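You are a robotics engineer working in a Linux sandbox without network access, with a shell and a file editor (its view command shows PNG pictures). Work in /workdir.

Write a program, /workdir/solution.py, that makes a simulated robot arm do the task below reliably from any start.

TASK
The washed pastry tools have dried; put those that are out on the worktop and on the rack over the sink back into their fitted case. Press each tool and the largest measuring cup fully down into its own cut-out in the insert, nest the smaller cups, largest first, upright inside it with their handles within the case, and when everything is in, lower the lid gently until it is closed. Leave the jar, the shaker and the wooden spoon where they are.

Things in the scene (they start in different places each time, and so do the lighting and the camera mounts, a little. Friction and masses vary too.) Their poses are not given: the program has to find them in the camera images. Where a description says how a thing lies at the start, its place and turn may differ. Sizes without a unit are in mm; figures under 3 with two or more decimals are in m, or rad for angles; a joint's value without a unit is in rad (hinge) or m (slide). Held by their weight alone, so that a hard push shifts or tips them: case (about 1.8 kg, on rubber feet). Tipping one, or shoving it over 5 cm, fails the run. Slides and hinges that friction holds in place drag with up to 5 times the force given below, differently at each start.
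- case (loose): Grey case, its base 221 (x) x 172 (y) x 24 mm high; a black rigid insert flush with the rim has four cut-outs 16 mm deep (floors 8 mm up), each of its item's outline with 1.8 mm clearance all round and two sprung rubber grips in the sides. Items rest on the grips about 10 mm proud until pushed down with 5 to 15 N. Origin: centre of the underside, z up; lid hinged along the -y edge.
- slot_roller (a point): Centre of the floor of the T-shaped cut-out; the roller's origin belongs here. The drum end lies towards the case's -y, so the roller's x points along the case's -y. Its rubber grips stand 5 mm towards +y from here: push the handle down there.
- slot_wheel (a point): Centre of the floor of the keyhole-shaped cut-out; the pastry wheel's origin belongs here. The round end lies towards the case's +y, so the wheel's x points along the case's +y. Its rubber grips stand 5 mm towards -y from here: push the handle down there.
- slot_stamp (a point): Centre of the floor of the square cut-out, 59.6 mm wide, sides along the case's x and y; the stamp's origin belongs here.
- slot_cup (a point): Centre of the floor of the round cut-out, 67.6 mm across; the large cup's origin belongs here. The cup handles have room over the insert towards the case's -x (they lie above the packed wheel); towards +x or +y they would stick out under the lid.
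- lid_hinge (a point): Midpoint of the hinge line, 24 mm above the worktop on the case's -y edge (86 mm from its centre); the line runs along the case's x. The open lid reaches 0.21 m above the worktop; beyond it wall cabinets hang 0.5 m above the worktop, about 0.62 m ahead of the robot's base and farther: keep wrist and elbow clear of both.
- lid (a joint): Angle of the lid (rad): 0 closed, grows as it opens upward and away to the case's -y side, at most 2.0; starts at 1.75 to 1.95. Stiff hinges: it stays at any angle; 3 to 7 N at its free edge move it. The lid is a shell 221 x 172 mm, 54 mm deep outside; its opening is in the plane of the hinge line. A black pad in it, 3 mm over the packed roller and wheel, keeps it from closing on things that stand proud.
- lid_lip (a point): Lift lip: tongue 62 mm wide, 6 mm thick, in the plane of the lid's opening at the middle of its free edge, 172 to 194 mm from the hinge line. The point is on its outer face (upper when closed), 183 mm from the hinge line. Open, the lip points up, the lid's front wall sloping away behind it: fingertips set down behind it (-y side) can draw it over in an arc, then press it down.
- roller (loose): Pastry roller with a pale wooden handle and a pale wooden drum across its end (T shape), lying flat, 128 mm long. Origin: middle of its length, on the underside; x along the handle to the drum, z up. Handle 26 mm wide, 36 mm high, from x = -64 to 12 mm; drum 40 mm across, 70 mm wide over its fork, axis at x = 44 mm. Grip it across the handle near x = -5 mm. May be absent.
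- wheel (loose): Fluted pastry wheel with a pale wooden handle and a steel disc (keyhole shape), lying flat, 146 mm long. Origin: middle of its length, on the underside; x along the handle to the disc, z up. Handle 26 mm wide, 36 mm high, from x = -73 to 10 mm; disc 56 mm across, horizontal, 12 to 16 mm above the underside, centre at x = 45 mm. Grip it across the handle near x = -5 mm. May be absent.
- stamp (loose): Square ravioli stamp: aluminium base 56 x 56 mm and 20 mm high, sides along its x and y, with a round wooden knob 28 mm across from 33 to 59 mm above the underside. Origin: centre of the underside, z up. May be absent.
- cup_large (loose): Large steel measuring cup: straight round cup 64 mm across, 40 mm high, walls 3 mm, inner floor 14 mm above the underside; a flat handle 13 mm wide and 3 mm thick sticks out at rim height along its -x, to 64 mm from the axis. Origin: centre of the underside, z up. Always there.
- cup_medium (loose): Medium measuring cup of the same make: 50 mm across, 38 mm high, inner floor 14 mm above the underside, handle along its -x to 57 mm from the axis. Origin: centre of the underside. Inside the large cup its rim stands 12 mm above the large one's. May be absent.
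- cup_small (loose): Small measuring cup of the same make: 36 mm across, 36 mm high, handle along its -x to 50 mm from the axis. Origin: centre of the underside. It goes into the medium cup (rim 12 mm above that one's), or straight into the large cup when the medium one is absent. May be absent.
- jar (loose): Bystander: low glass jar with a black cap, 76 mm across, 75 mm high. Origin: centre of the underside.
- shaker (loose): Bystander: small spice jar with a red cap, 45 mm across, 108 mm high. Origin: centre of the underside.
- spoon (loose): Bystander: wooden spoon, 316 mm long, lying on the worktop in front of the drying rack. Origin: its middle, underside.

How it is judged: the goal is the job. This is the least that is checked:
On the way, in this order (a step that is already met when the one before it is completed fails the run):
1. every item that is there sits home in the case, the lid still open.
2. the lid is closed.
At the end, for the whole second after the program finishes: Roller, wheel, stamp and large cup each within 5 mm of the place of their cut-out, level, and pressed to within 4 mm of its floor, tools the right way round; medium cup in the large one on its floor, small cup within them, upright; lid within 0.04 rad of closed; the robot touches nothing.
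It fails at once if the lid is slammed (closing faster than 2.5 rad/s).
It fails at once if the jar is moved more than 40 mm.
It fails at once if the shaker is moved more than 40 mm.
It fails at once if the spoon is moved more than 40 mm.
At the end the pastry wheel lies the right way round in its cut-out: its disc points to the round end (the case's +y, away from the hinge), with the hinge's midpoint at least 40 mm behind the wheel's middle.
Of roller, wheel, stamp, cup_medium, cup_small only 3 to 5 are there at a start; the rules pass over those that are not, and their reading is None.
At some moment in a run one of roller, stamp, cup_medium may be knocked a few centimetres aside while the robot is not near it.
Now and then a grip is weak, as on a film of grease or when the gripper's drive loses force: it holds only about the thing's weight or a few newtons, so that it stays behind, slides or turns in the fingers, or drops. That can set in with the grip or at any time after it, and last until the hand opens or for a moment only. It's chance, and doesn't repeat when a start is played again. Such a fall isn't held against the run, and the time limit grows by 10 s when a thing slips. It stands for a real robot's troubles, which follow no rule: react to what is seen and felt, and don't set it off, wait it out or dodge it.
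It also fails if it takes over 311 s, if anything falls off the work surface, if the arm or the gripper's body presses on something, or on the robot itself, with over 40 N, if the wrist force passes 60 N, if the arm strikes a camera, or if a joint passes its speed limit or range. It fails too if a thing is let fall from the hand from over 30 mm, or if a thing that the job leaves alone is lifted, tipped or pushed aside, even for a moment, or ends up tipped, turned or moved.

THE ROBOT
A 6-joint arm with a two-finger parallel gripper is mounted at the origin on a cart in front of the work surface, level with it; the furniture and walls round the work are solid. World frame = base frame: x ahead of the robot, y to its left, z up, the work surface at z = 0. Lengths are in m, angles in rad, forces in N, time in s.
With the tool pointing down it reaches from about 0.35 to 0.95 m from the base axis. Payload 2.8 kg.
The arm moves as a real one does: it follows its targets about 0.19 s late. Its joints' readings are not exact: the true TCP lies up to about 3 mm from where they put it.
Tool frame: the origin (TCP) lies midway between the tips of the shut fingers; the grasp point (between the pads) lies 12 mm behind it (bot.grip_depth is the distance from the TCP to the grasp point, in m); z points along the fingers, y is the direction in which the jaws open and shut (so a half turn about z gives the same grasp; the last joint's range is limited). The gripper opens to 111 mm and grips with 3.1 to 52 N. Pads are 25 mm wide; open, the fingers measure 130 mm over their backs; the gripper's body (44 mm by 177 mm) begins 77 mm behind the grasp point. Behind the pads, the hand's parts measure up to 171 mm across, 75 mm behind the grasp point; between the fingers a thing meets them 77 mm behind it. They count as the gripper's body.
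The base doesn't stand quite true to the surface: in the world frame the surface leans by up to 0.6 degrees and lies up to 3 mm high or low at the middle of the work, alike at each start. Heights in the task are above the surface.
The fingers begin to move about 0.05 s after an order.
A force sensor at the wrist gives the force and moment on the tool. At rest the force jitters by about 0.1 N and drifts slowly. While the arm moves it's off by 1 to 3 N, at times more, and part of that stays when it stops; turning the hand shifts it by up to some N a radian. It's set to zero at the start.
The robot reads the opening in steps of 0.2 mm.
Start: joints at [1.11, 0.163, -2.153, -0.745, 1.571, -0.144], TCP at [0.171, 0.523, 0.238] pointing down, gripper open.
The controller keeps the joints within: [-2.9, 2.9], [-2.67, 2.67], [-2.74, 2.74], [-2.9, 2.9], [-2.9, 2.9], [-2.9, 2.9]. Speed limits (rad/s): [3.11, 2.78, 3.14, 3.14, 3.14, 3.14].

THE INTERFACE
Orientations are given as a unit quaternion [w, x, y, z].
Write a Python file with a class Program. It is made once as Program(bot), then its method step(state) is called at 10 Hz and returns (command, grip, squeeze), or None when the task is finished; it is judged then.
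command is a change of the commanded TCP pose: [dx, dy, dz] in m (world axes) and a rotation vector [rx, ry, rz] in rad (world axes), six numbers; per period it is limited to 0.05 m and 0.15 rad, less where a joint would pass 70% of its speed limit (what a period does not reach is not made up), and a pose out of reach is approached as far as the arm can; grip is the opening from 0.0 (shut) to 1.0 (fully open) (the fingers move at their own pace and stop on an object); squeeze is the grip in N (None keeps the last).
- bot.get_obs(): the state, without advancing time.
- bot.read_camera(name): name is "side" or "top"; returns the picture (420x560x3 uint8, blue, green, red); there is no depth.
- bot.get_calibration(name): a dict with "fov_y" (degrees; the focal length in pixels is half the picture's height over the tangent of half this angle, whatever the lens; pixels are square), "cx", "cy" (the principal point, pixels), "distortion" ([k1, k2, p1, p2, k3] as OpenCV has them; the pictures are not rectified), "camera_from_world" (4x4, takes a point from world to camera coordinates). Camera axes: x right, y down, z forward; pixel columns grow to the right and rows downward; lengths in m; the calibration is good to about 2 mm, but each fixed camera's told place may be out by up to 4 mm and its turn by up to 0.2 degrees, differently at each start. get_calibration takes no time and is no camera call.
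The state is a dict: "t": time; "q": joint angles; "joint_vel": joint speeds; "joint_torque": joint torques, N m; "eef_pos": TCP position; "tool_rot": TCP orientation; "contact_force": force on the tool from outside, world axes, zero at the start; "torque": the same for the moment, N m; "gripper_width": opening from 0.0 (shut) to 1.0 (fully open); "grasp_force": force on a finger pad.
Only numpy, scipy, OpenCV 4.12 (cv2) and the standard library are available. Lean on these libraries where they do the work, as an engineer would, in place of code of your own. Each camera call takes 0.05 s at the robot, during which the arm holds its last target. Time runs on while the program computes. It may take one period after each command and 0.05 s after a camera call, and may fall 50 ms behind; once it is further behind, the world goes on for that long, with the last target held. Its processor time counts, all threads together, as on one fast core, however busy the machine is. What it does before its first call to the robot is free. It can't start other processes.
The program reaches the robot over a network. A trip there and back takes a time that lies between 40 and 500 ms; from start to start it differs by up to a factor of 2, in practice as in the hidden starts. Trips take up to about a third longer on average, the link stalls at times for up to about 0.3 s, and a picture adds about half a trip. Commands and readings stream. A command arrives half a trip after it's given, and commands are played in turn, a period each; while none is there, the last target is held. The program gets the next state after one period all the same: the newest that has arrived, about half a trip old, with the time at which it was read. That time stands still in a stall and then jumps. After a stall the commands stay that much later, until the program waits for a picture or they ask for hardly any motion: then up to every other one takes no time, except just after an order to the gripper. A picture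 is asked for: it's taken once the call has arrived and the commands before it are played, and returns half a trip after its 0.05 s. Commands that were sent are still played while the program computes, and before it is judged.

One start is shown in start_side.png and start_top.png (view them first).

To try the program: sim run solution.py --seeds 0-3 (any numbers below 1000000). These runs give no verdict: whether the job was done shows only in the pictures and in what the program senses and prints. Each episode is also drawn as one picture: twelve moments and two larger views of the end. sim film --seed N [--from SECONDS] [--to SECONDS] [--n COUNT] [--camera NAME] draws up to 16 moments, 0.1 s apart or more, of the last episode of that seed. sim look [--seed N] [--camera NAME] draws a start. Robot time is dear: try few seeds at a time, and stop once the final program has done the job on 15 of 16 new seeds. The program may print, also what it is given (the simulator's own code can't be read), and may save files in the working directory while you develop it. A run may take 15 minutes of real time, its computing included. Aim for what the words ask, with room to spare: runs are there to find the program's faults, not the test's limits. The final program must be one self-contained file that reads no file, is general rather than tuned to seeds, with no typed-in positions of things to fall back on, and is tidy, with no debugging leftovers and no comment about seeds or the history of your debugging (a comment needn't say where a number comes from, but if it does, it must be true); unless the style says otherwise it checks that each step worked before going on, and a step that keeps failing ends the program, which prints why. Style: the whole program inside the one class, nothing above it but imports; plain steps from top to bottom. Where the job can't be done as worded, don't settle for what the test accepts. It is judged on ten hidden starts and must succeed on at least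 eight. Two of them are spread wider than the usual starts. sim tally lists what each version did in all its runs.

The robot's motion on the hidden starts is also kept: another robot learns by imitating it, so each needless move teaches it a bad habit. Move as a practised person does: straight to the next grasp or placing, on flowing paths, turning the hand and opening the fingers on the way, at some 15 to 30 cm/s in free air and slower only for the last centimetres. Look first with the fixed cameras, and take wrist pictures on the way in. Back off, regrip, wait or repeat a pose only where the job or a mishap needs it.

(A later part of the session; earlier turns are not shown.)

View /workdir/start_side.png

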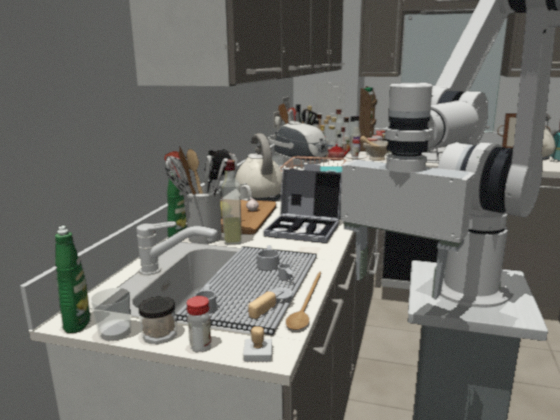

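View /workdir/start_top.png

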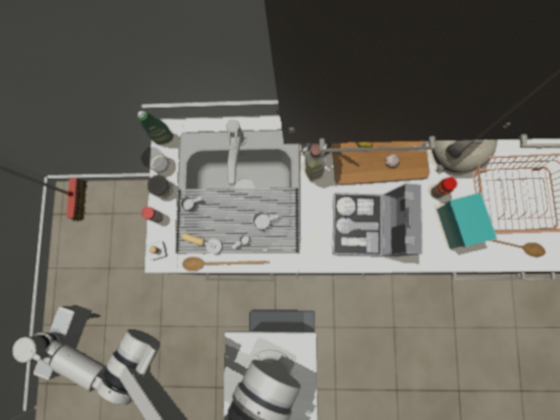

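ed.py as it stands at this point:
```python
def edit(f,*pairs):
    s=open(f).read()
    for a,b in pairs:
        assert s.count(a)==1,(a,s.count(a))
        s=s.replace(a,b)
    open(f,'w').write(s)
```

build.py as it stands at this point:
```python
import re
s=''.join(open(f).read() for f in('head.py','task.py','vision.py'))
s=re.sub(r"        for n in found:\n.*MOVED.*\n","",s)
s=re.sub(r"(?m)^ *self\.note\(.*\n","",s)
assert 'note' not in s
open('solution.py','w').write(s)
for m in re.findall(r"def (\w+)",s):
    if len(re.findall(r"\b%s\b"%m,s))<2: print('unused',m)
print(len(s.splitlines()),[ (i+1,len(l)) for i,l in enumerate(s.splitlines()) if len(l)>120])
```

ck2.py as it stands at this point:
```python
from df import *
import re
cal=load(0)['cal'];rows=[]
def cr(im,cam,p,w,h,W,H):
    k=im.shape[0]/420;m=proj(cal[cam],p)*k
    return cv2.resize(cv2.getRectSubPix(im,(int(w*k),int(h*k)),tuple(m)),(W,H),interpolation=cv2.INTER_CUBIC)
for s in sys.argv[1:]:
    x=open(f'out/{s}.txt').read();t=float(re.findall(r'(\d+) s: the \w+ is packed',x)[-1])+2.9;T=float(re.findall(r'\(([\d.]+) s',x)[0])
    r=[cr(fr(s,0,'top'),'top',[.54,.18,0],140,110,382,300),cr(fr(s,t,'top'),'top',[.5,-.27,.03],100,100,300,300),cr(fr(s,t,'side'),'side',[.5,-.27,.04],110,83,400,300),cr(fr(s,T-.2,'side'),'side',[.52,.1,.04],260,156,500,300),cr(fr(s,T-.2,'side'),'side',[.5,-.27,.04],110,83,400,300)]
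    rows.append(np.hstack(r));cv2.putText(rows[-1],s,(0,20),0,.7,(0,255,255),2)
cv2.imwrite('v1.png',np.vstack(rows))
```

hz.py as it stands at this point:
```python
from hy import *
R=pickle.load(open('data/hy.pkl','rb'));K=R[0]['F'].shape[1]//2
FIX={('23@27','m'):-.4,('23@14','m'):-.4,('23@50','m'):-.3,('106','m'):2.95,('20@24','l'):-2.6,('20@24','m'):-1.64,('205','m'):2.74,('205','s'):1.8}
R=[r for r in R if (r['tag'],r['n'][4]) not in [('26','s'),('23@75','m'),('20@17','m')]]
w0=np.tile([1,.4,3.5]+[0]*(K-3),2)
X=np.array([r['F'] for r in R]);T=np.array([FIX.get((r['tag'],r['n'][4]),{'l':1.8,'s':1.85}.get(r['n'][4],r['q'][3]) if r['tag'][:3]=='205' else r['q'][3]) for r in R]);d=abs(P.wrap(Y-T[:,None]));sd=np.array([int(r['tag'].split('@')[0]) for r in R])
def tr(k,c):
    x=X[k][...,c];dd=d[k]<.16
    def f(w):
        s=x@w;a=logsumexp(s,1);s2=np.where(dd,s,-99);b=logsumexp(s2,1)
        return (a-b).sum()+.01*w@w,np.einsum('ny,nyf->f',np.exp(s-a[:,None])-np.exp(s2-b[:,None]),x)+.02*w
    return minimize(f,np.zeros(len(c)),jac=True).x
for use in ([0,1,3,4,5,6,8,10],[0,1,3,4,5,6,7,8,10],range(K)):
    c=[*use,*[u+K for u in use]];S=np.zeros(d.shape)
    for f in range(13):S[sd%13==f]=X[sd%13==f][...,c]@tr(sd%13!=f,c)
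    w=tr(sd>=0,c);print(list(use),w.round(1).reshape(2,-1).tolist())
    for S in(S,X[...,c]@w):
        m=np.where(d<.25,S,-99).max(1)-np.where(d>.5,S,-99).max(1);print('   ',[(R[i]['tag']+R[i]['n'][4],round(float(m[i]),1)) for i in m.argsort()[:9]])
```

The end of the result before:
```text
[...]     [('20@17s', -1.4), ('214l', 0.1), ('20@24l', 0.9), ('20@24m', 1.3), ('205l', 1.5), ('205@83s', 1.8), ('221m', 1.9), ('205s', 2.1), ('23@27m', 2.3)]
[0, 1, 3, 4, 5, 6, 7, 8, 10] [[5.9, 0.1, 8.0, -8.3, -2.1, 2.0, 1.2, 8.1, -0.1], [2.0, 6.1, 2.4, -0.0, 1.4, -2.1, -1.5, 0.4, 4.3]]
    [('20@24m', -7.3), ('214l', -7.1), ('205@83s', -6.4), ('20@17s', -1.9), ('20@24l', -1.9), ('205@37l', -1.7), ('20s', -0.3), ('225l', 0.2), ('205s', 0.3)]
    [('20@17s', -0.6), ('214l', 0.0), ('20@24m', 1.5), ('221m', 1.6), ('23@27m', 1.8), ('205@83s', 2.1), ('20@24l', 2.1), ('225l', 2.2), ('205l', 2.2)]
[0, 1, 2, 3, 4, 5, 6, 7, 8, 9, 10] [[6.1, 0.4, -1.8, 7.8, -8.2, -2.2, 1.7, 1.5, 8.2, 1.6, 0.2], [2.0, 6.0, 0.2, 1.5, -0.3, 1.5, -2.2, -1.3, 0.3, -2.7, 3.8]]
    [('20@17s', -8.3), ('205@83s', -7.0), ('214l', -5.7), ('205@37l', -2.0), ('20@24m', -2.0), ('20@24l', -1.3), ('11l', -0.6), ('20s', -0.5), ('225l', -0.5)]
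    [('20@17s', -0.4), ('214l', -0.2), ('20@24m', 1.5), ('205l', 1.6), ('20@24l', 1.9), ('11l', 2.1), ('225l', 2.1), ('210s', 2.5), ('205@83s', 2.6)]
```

```bash
cd /workdir && python3 - <<'E'
from ed import edit
edit('vision.py',("[7.2, 2.5, 1.2, -6.9, 7.5, 0.0, -5.0, 1.2]","[6.2, 6.0, 0.4, -8.0, 7.6, -0.3, -3.1, 1.8]"),("[2.9, 2.6, 6.9, -1.8, 1.9, 3.7, 0.9, -1.3]","[2.3, 2.4, 6.1, -0.9, 0.9, 4.0, 1.2, -1.6]"))
s=open('hz.py').read();exec(s[:s.index('for use in')])
u=[0,3,1,4,8,10,5,6];S=X[...,u+[k+K for k in u]]@np.r_[[6.2, 6.0, 0.4, -8.0, 7.6, -0.3, -3.1, 1.8],[2.3, 2.4, 6.1, -0.9, 0.9, 4.0, 1.2, -1.6]]
m=np.where(d<.25,S,-99).max(1)-np.where(d>.5,S,-99).max(1);print([(R[i]['tag']+R[i]['n'][4],round(float(m[i]),1)) for i in m.argsort()[:9]])
E
python3 build.py; python3 -m pyflakes solution.py
sed -i "s/\[-1\])+2.9/[-1] if 'is packed' in x else 0)+2.9/" ck2.py
cat > fin.sh <<'E'
for s in "$@"; do sim run solution.py --seeds $s > out/$s.txt; grep -v 'drawn\|^1 run\|printed' out/$s.txt | sed 's/(forces.*limit)//'; done; sim tally | tail -1; python3 ck2.py "$@"
E
bash fin.sh 300 301 302 303
```

View /workdir/v1.png

```text
[('20@17s', -0.5), ('205@83s', 0.3), ('214l', 0.4), ('205@37l', 0.9), ('205l', 1.3), ('20@24m', 1.6), ('205s', 2.1), ('20@24l', 2.3), ('225l', 2.4)]
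unused __init__
1065 []
seed 300: ran (95.14 s, 3.89 s of it while the program computed)
  peaks : {'wrist_N': 28.52, 'joint_speed': 0.55}
    19 s: the stamp is packed
    33 s: the roller is packed
    39 s: the cup_large slipped from the fingers
    64 s: the cup_large is packed
    73 s: the cup_medium is packed
    84 s: the cup_small is packed
    94 s: the lid is closed
seed 301: ran (70.95 s, 3.46 s of it while the program computed)
  peaks : {'wrist_N': 27.23, 'joint_speed': 0.49}
    15 s: the stamp is packed
    29 s: the wheel is not yet firmly seated
    36 s: the wheel is packed
    49 s: the cup_large is packed
    60 s: the cup_small is packed
    70 s: the lid is closed
seed 302: ran (88.5 s, 4.58 s of it while the program computed)
  peaks : {'wrist_N': 28.43, 'joint_speed': 0.5}
    15 s: the stamp is packed
    29 s: the roller is packed
    43 s: the wheel is packed
    56 s: the cup_large is packed
    66 s: the cup_medium is packed
    78 s: the cup_small is packed
    87 s: the lid is closed
seed 303: ran (88.69 s, 3.07 s of it while the program computed)
  peaks : {'wrist_N': 26.3, 'joint_speed': 0.53}
    14 s: the stamp is packed
    26 s: the roller is packed
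    41 s: the wheel is packed
    56 s: the cup_large is packed
    67 s: the cup_medium is packed
    78 s: the cup_small is packed
    87 s: the lid is closed
version 17, solution.py as it stands: 4 runs, on seeds 300-303; peak wrist force 28 N, highest fall 0 mm, largest shift of a thing to be left alone 0 mm
```

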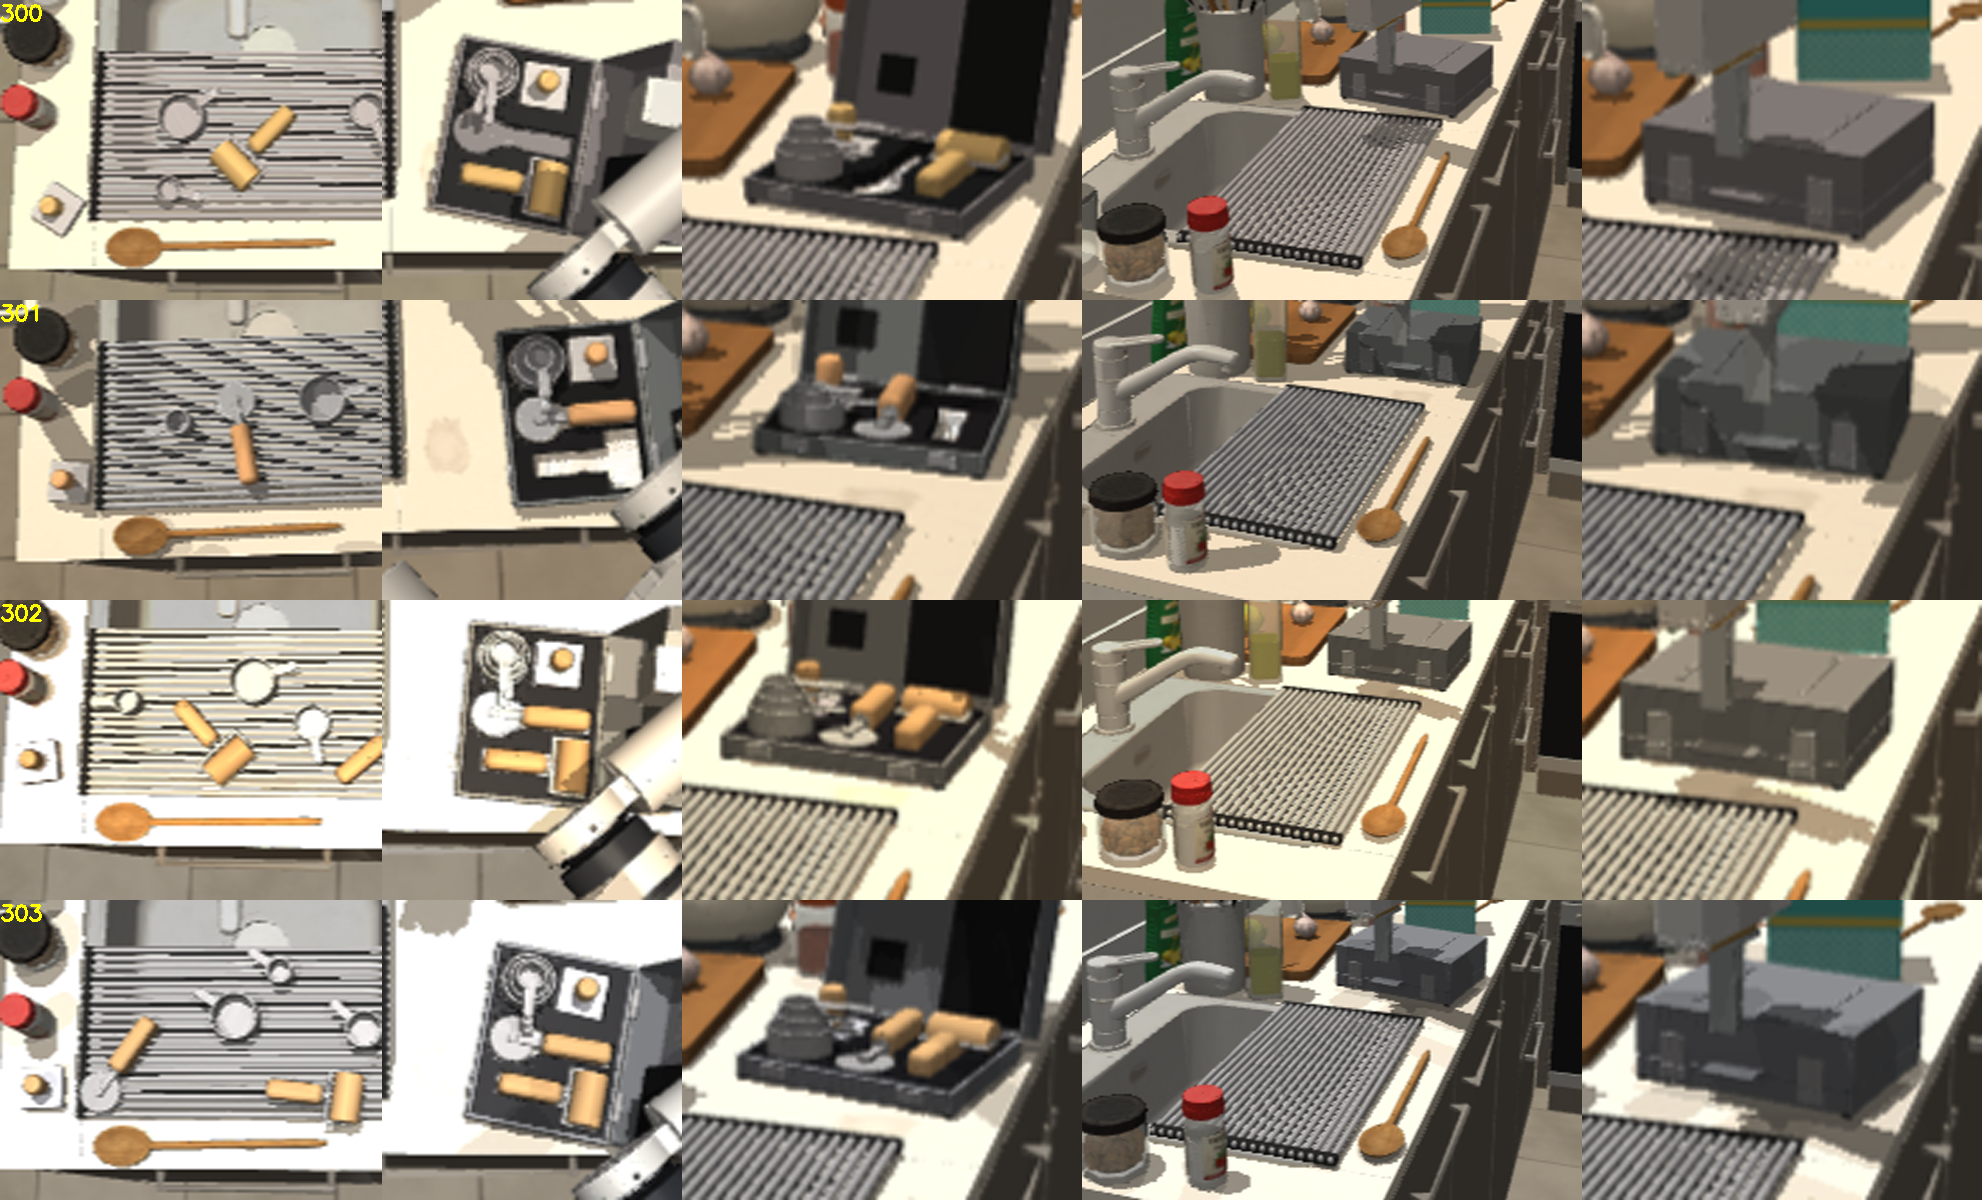

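```bash
cd /workdir && bash fin.sh 304 305 306 307
```

View /workdir/v1.png

```text
seed 304: ran (106.44 s, 3.73 s of it while the program computed)
  peaks : {'wrist_N': 29.89, 'joint_speed': 0.49}
    14 s: the stamp is packed
    27 s: the roller is packed
    39 s: the wheel is packed
    58 s: the cup_large is not yet firmly seated
    66 s: the cup_large is packed
    78 s: the cup_medium is packed
    95 s: the cup_small is packed
    105 s: the lid is closed
seed 305: ran (93.77 s, 4.47 s of it while the program computed)
  peaks : {'wrist_N': 33.0, 'joint_speed': 0.55}
    15 s: the stamp is packed
    27 s: the roller is packed
    42 s: the wheel is packed
    55 s: the cup_large is packed
    69 s: the cup_medium is packed
    82 s: the cup_small is packed
    92 s: the lid is closed
seed 306: ran (83.43 s, 4.47 s of it while the program computed)
  peaks : {'wrist_N': 27.87, 'joint_speed': 0.36}
    15 s: the stamp is packed
    27 s: the roller is packed
    42 s: the wheel is packed
    47 s: the cup_large slipped from the fingers
    63 s: the cup_large is packed
    73 s: the cup_small is packed
    82 s: the lid is closed
seed 307: ran (99.17 s, 4.62 s of it while the program computed)
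  peaks : {'wrist_N': 48.89, 'joint_speed': 0.38}
    18 s: the stamp is packed
    23 s: the roller slipped from the fingers
    38 s: the roller is packed
    53 s: the wheel is packed
    66 s: the cup_large is packed
    77 s: the cup_medium is packed
    88 s: the cup_small is packed
    98 s: the lid is closed
version 17, solution.py as it stands: 8 runs, on seeds 300-307; peak wrist force 49 N, highest fall 0 mm, largest shift of a thing to be left alone 0 mm
```

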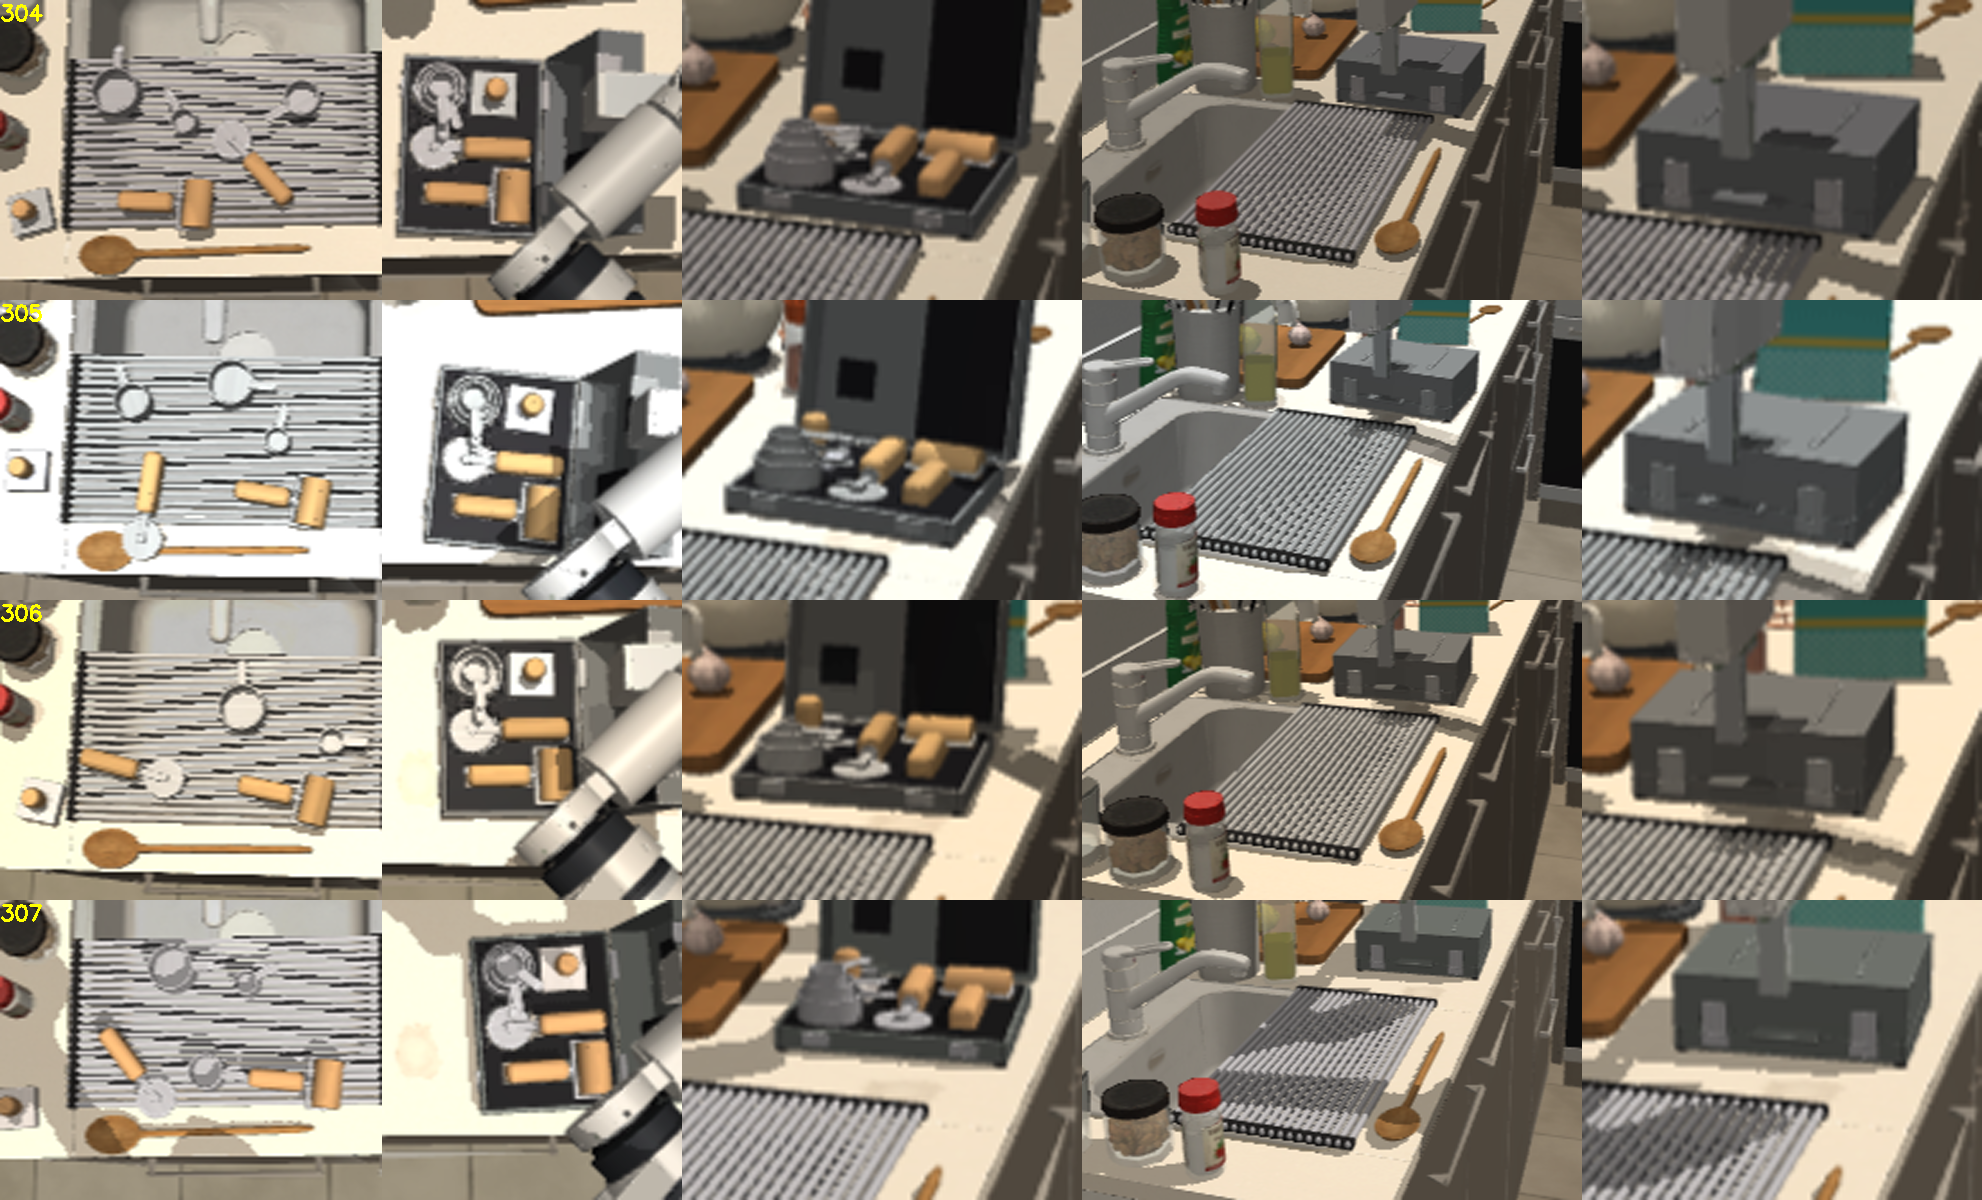

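Call bash:
```json
{"restart": true}
```

```bash
cd /workdir; python3 -m pyflakes solution.py; echo "leftovers:"; grep -niE 'note|seed|debug|pickle|open\(|imwrite|TODO' solution.py; echo "top level:"; grep -nE '^[^ ]' solution.py; grep -n 'print(' solution.py
timeout 400 bash -c 'seq 308 315 | xargs -P 4 -I{} sh -c "sim run solution.py --seeds {} > out/{}.txt 2>&1"'
for s in $(seq 308 315); do grep -v 'drawn\|^1 run\|printed' out/$s.txt | sed 's/(forces.*limit)//'; done; timeout 20 sim tally | tail -5
```

```text
leftovers:
top level:
1:from types import SimpleNamespace
3:import cv2
4:import numpy as np
5:from scipy import ndimage
6:from scipy.optimize import least_squares
7:from scipy.spatial import ConvexHull
8:from scipy.spatial.transform import Rotation
11:class Program:
64:        print(f"{self.state['t']:.0f} s: {event}")
seed 308: ran (96.57 s, 5.0 s of it while the program computed)
  peaks : {'wrist_N': 30.27, 'joint_speed': 0.35}
    16 s: the stamp is packed
    35 s: the roller is packed
    47 s: the wheel is packed
    60 s: the cup_large is packed
    71 s: the cup_medium is packed
    85 s: the cup_small is packed
    95 s: the lid is closed
seed 309: ran (90.63 s, 4.02 s of it while the program computed)
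  peaks : {'wrist_N': 36.59, 'joint_speed': 0.55}
    15 s: the stamp is not yet firmly seated
    22 s: the stamp is packed
    38 s: the roller is packed
    51 s: the cup_large is not yet firmly seated
    59 s: the cup_large is packed
    64 s: the fingers missed the cup_medium
    79 s: the cup_small is packed
    89 s: the lid is closed
seed 310: ran (99.78 s, 5.64 s of it while the program computed)
  peaks : {'wrist_N': 35.92, 'joint_speed': 0.61}
    17 s: the stamp is packed
    30 s: the roller is packed
    44 s: the wheel is packed
    50 s: the cup_large slipped from the fingers
    65 s: the cup_large is packed
    77 s: the cup_medium is packed
    88 s: the cup_small is packed
    98 s: the lid is closed
seed 311: ran (103.5 s, 5.05 s of it while the program computed)
  peaks : {'wrist_N': 37.16, 'joint_speed': 0.55}
    21 s: the stamp is packed
    34 s: the roller is packed
    49 s: the wheel is packed
    63 s: the cup_large is packed
    75 s: the cup_medium is packed
    92 s: the cup_small is packed
    102 s: the lid is closed
seed 313: ran (78.91 s, 3.73 s of it while the program computed)
  peaks : {'wrist_N': 30.78, 'joint_speed': 0.58}
    18 s: the stamp is packed
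    31 s: the roller is packed
    46 s: the cup_large is packed
    58 s: the cup_medium is packed
    68 s: the cup_small is packed
    77 s: the lid is closed
version 13, dev.py: 8 runs, on seeds 10-14,20,23,25; peak wrist force 38 N, highest fall 3 mm, largest shift of a thing to be left alone 9 mm
version 14, solution.py: 8 runs, on seeds 100-107; peak wrist force 42 N, highest fall 0 mm, largest shift of a thing to be left alone 0 mm
version 15, dev.py: 4 runs, on seeds 104,107,205,229; peak wrist force 33 N, highest fall 0 mm, largest shift of a thing to be left alone 0 mm
version 16, dev.py: 1 runs, on seeds 205; peak wrist force 27 N, highest fall 2 mm, largest shift of a thing to be left alone 0 mm
version 17, solution.py as it stands: 13 runs, on seeds 300-311,313; peak wrist force 49 N, highest fall 0 mm, largest shift of a thing to be left alone 0 mm
```

```bash
cd /workdir && (timeout 230 bash -c 'printf "312\n314\n315\n" | xargs -P 3 -I{} sh -c "sim run solution.py --seeds {} > out/{}.txt 2>&1"' >/dev/null 2>&1 &) ; timeout 90 python3 ck2.py 308 309 310 311 313; echo rc $?; ls -l v1.png; grep -h drawn out/30[89].txt out/31*.txt
```

View /workdir/v1.png

```text
rc 0
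-rw-r--r-- 1 agent agent 3745619 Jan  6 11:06 v1.png
seed 308 drawn, picture: /workdir/pics/film_119_308.png
seed 309 drawn, picture: /workdir/pics/film_122_309.png
seed 310 drawn, picture: /workdir/pics/film_121_310.png
seed 311 drawn, picture: /workdir/pics/film_120_311.png
seed 313 drawn, picture: /workdir/pics/film_124_313.png
```

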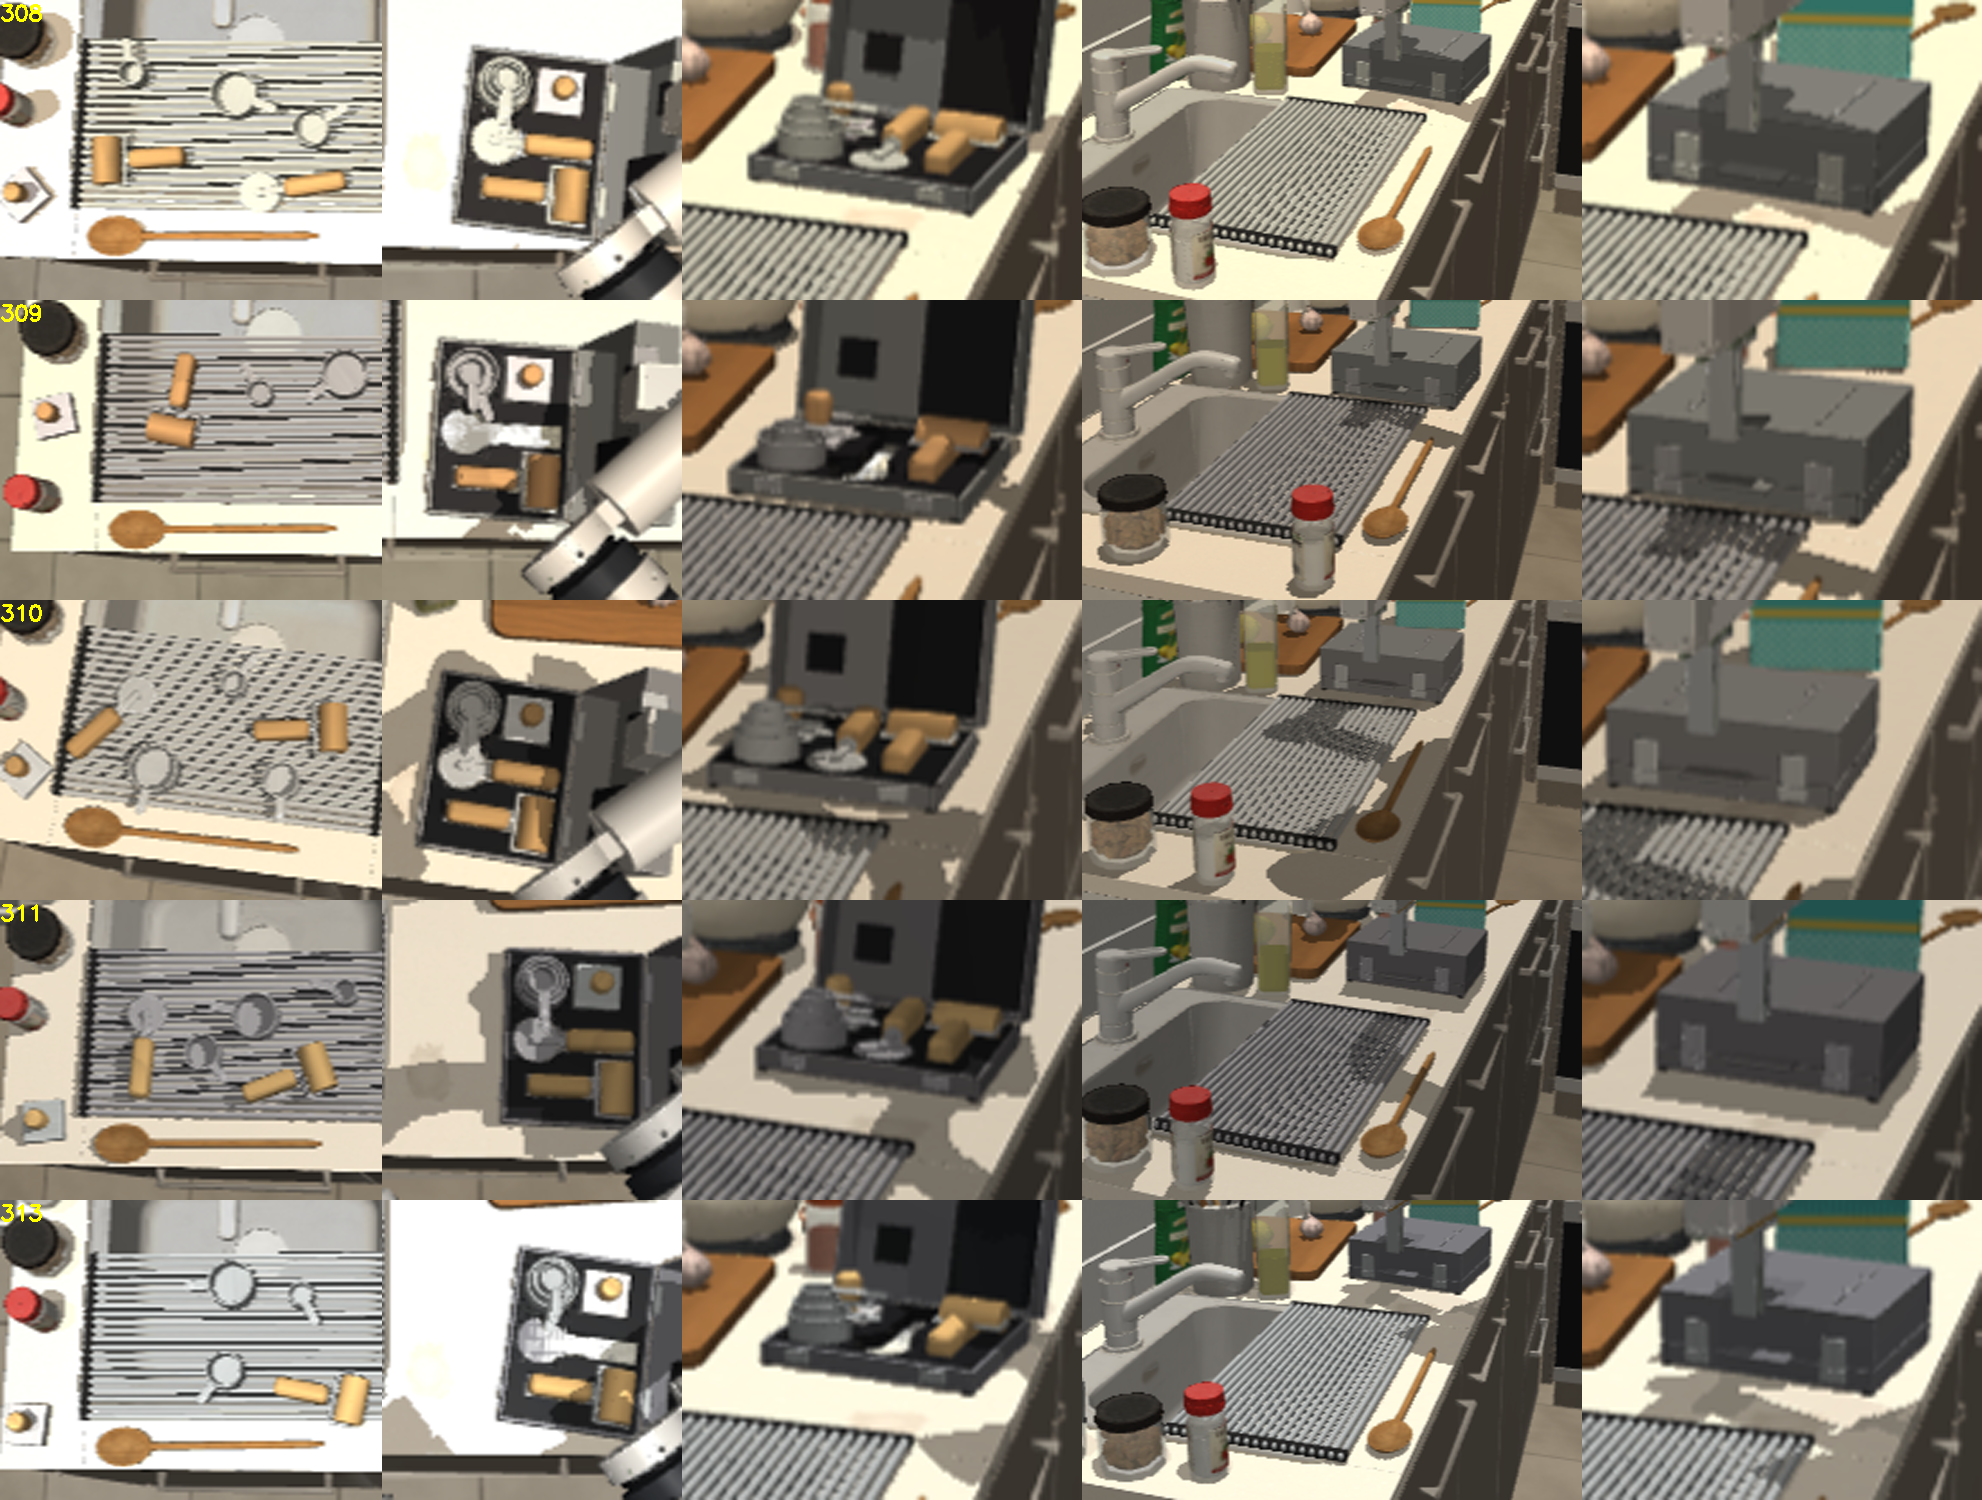

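```bash
cd /workdir && for i in $(seq 140); do [ $(cat out/312.txt out/314.txt out/315.txt | grep -c drawn) = 3 ] && break; sleep 1; done; D=""; for s in 312 314 315; do grep -v 'drawn\|^1 run\|printed' out/$s.txt | sed 's/(forces.*limit)//'; grep -q drawn out/$s.txt && D="$D $s"; done; timeout 10 sim tally | tail -1; rm -f v1.png; timeout 55 python3 ck2.py $D
```

View /workdir/v1.png

```text
seed 314: ran (89.56 s, 3.76 s of it while the program computed)
  peaks : {'wrist_N': 26.15, 'joint_speed': 0.37}
    15 s: the stamp is packed
    29 s: the roller is packed
    42 s: the wheel is packed
    55 s: the cup_large is packed
    65 s: the cup_medium is packed
    79 s: the cup_small is packed
    88 s: the lid is closed
version 17, solution.py as it stands: 17 runs, on seeds 300-315; peak wrist force 49 N, highest fall 0 mm, largest shift of a thing to be left alone 0 mm
```

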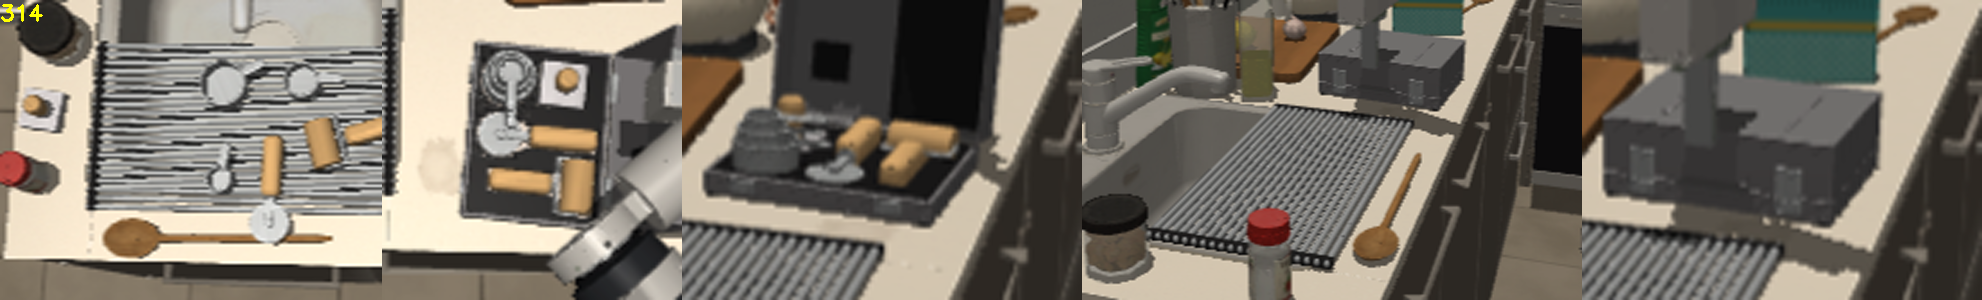

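```bash
cd /workdir && cat out/312.txt out/315.txt; ls pics/film_*_31[245].png; timeout 8 sim tally | tail -1; timeout 15 python3 -c "
import cv2,glob,numpy as np
o=[]
for f in sorted(glob.glob('pics/film_*_31[245].png')):
    i=cv2.imread(f);print(f,i.shape)
    if i.shape[0]>600:
        i=cv2.resize(i,(900,int(900*i.shape[0]/i.shape[1])),interpolation=cv2.INTER_AREA);cv2.putText(i,f[5:],(5,60),0,.8,(0,255,255),2);o.append(i)
o+=[o[0]*0]*(-len(o)%2);cv2.imwrite('v1.png',np.vstack([np.hstack(o[k:k+2]) for k in range(0,len(o),2)]))"
```

View /workdir/v1.png

```text
seed 312: ran (99.79 s, 5.08 s of it while the program computed)
  peaks (forces smoothed over 0.04 s; joint_speed as a share of its limit): {'wrist_N': 29.39, 'joint_speed': 0.5}
  printed:
    19 s: the stamp is packed
    22 s: the roller has moved
    38 s: the roller is packed
    52 s: the wheel is packed
    66 s: the cup_large is packed
    77 s: the cup_medium is packed
    89 s: the cup_small is packed
    98 s: the lid is closed
pics/film_129_314.png
version 17, solution.py as it stands: 18 runs, on seeds 300-315; peak wrist force 49 N, highest fall 0 mm, largest shift of a thing to be left alone 0 mm
pics/film_129_314.png (1125, 1200, 3)
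```

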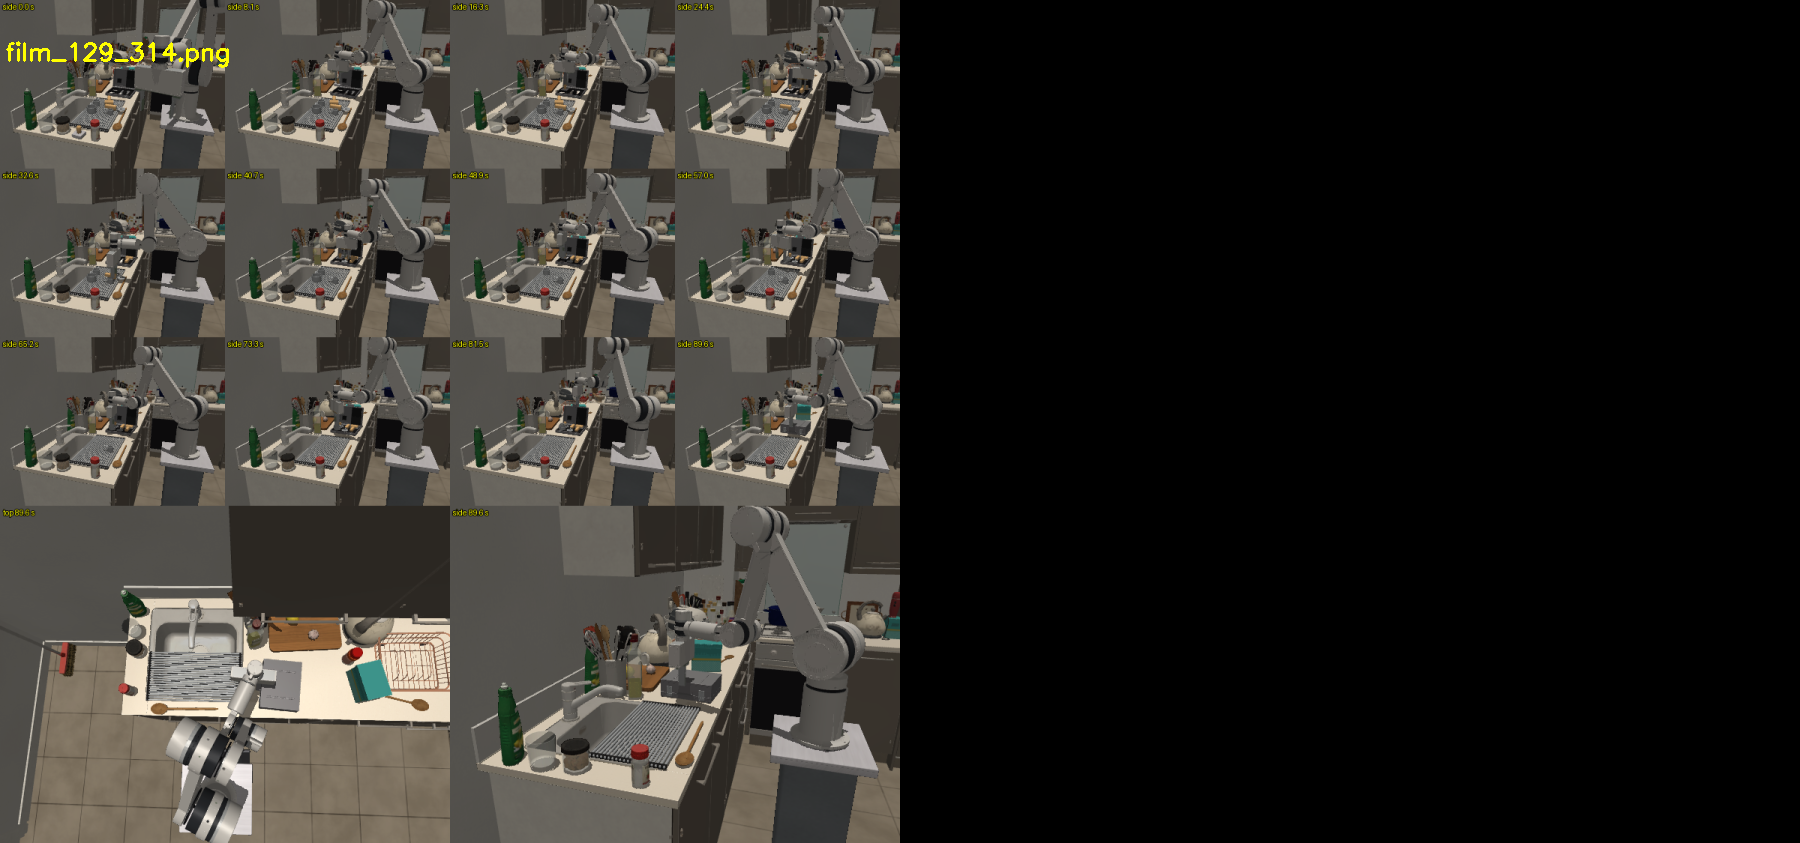

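```bash
cd /workdir && for i in $(seq 35); do grep -q drawn out/315.txt && break; sleep 1; done; cat out/315.txt; D=312; grep -q 'ran (' out/315.txt && D="312 315"; rm -f v1.png; timeout 45 python3 ck2.py $D; timeout 8 sim tally | tail -1
```

View /workdir/v1.png

```text
version 17, solution.py as it stands: 19 runs, on seeds 300-315; peak wrist force 49 N, highest fall 0 mm, largest shift of a thing to be left alone 0 mm
```

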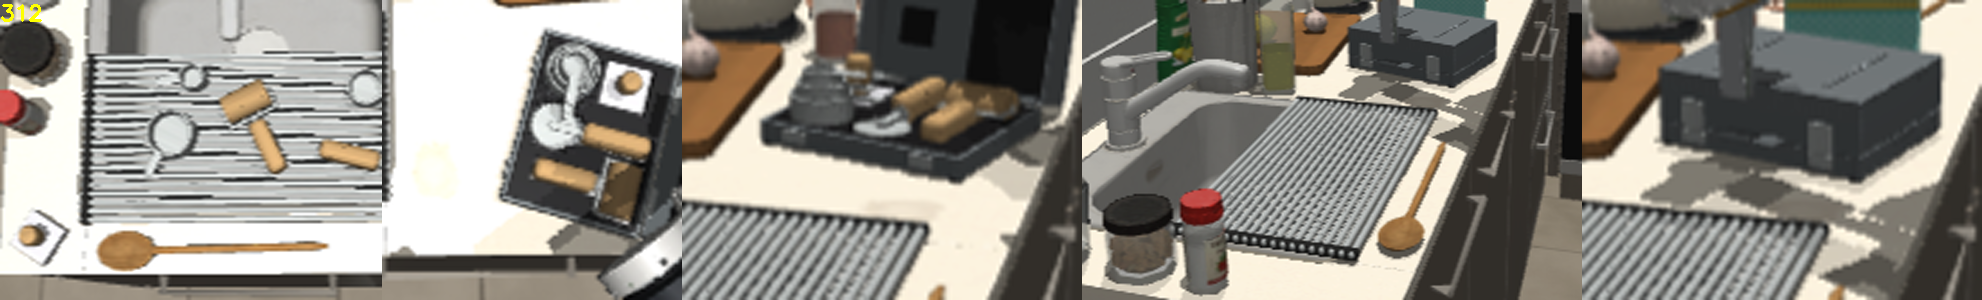

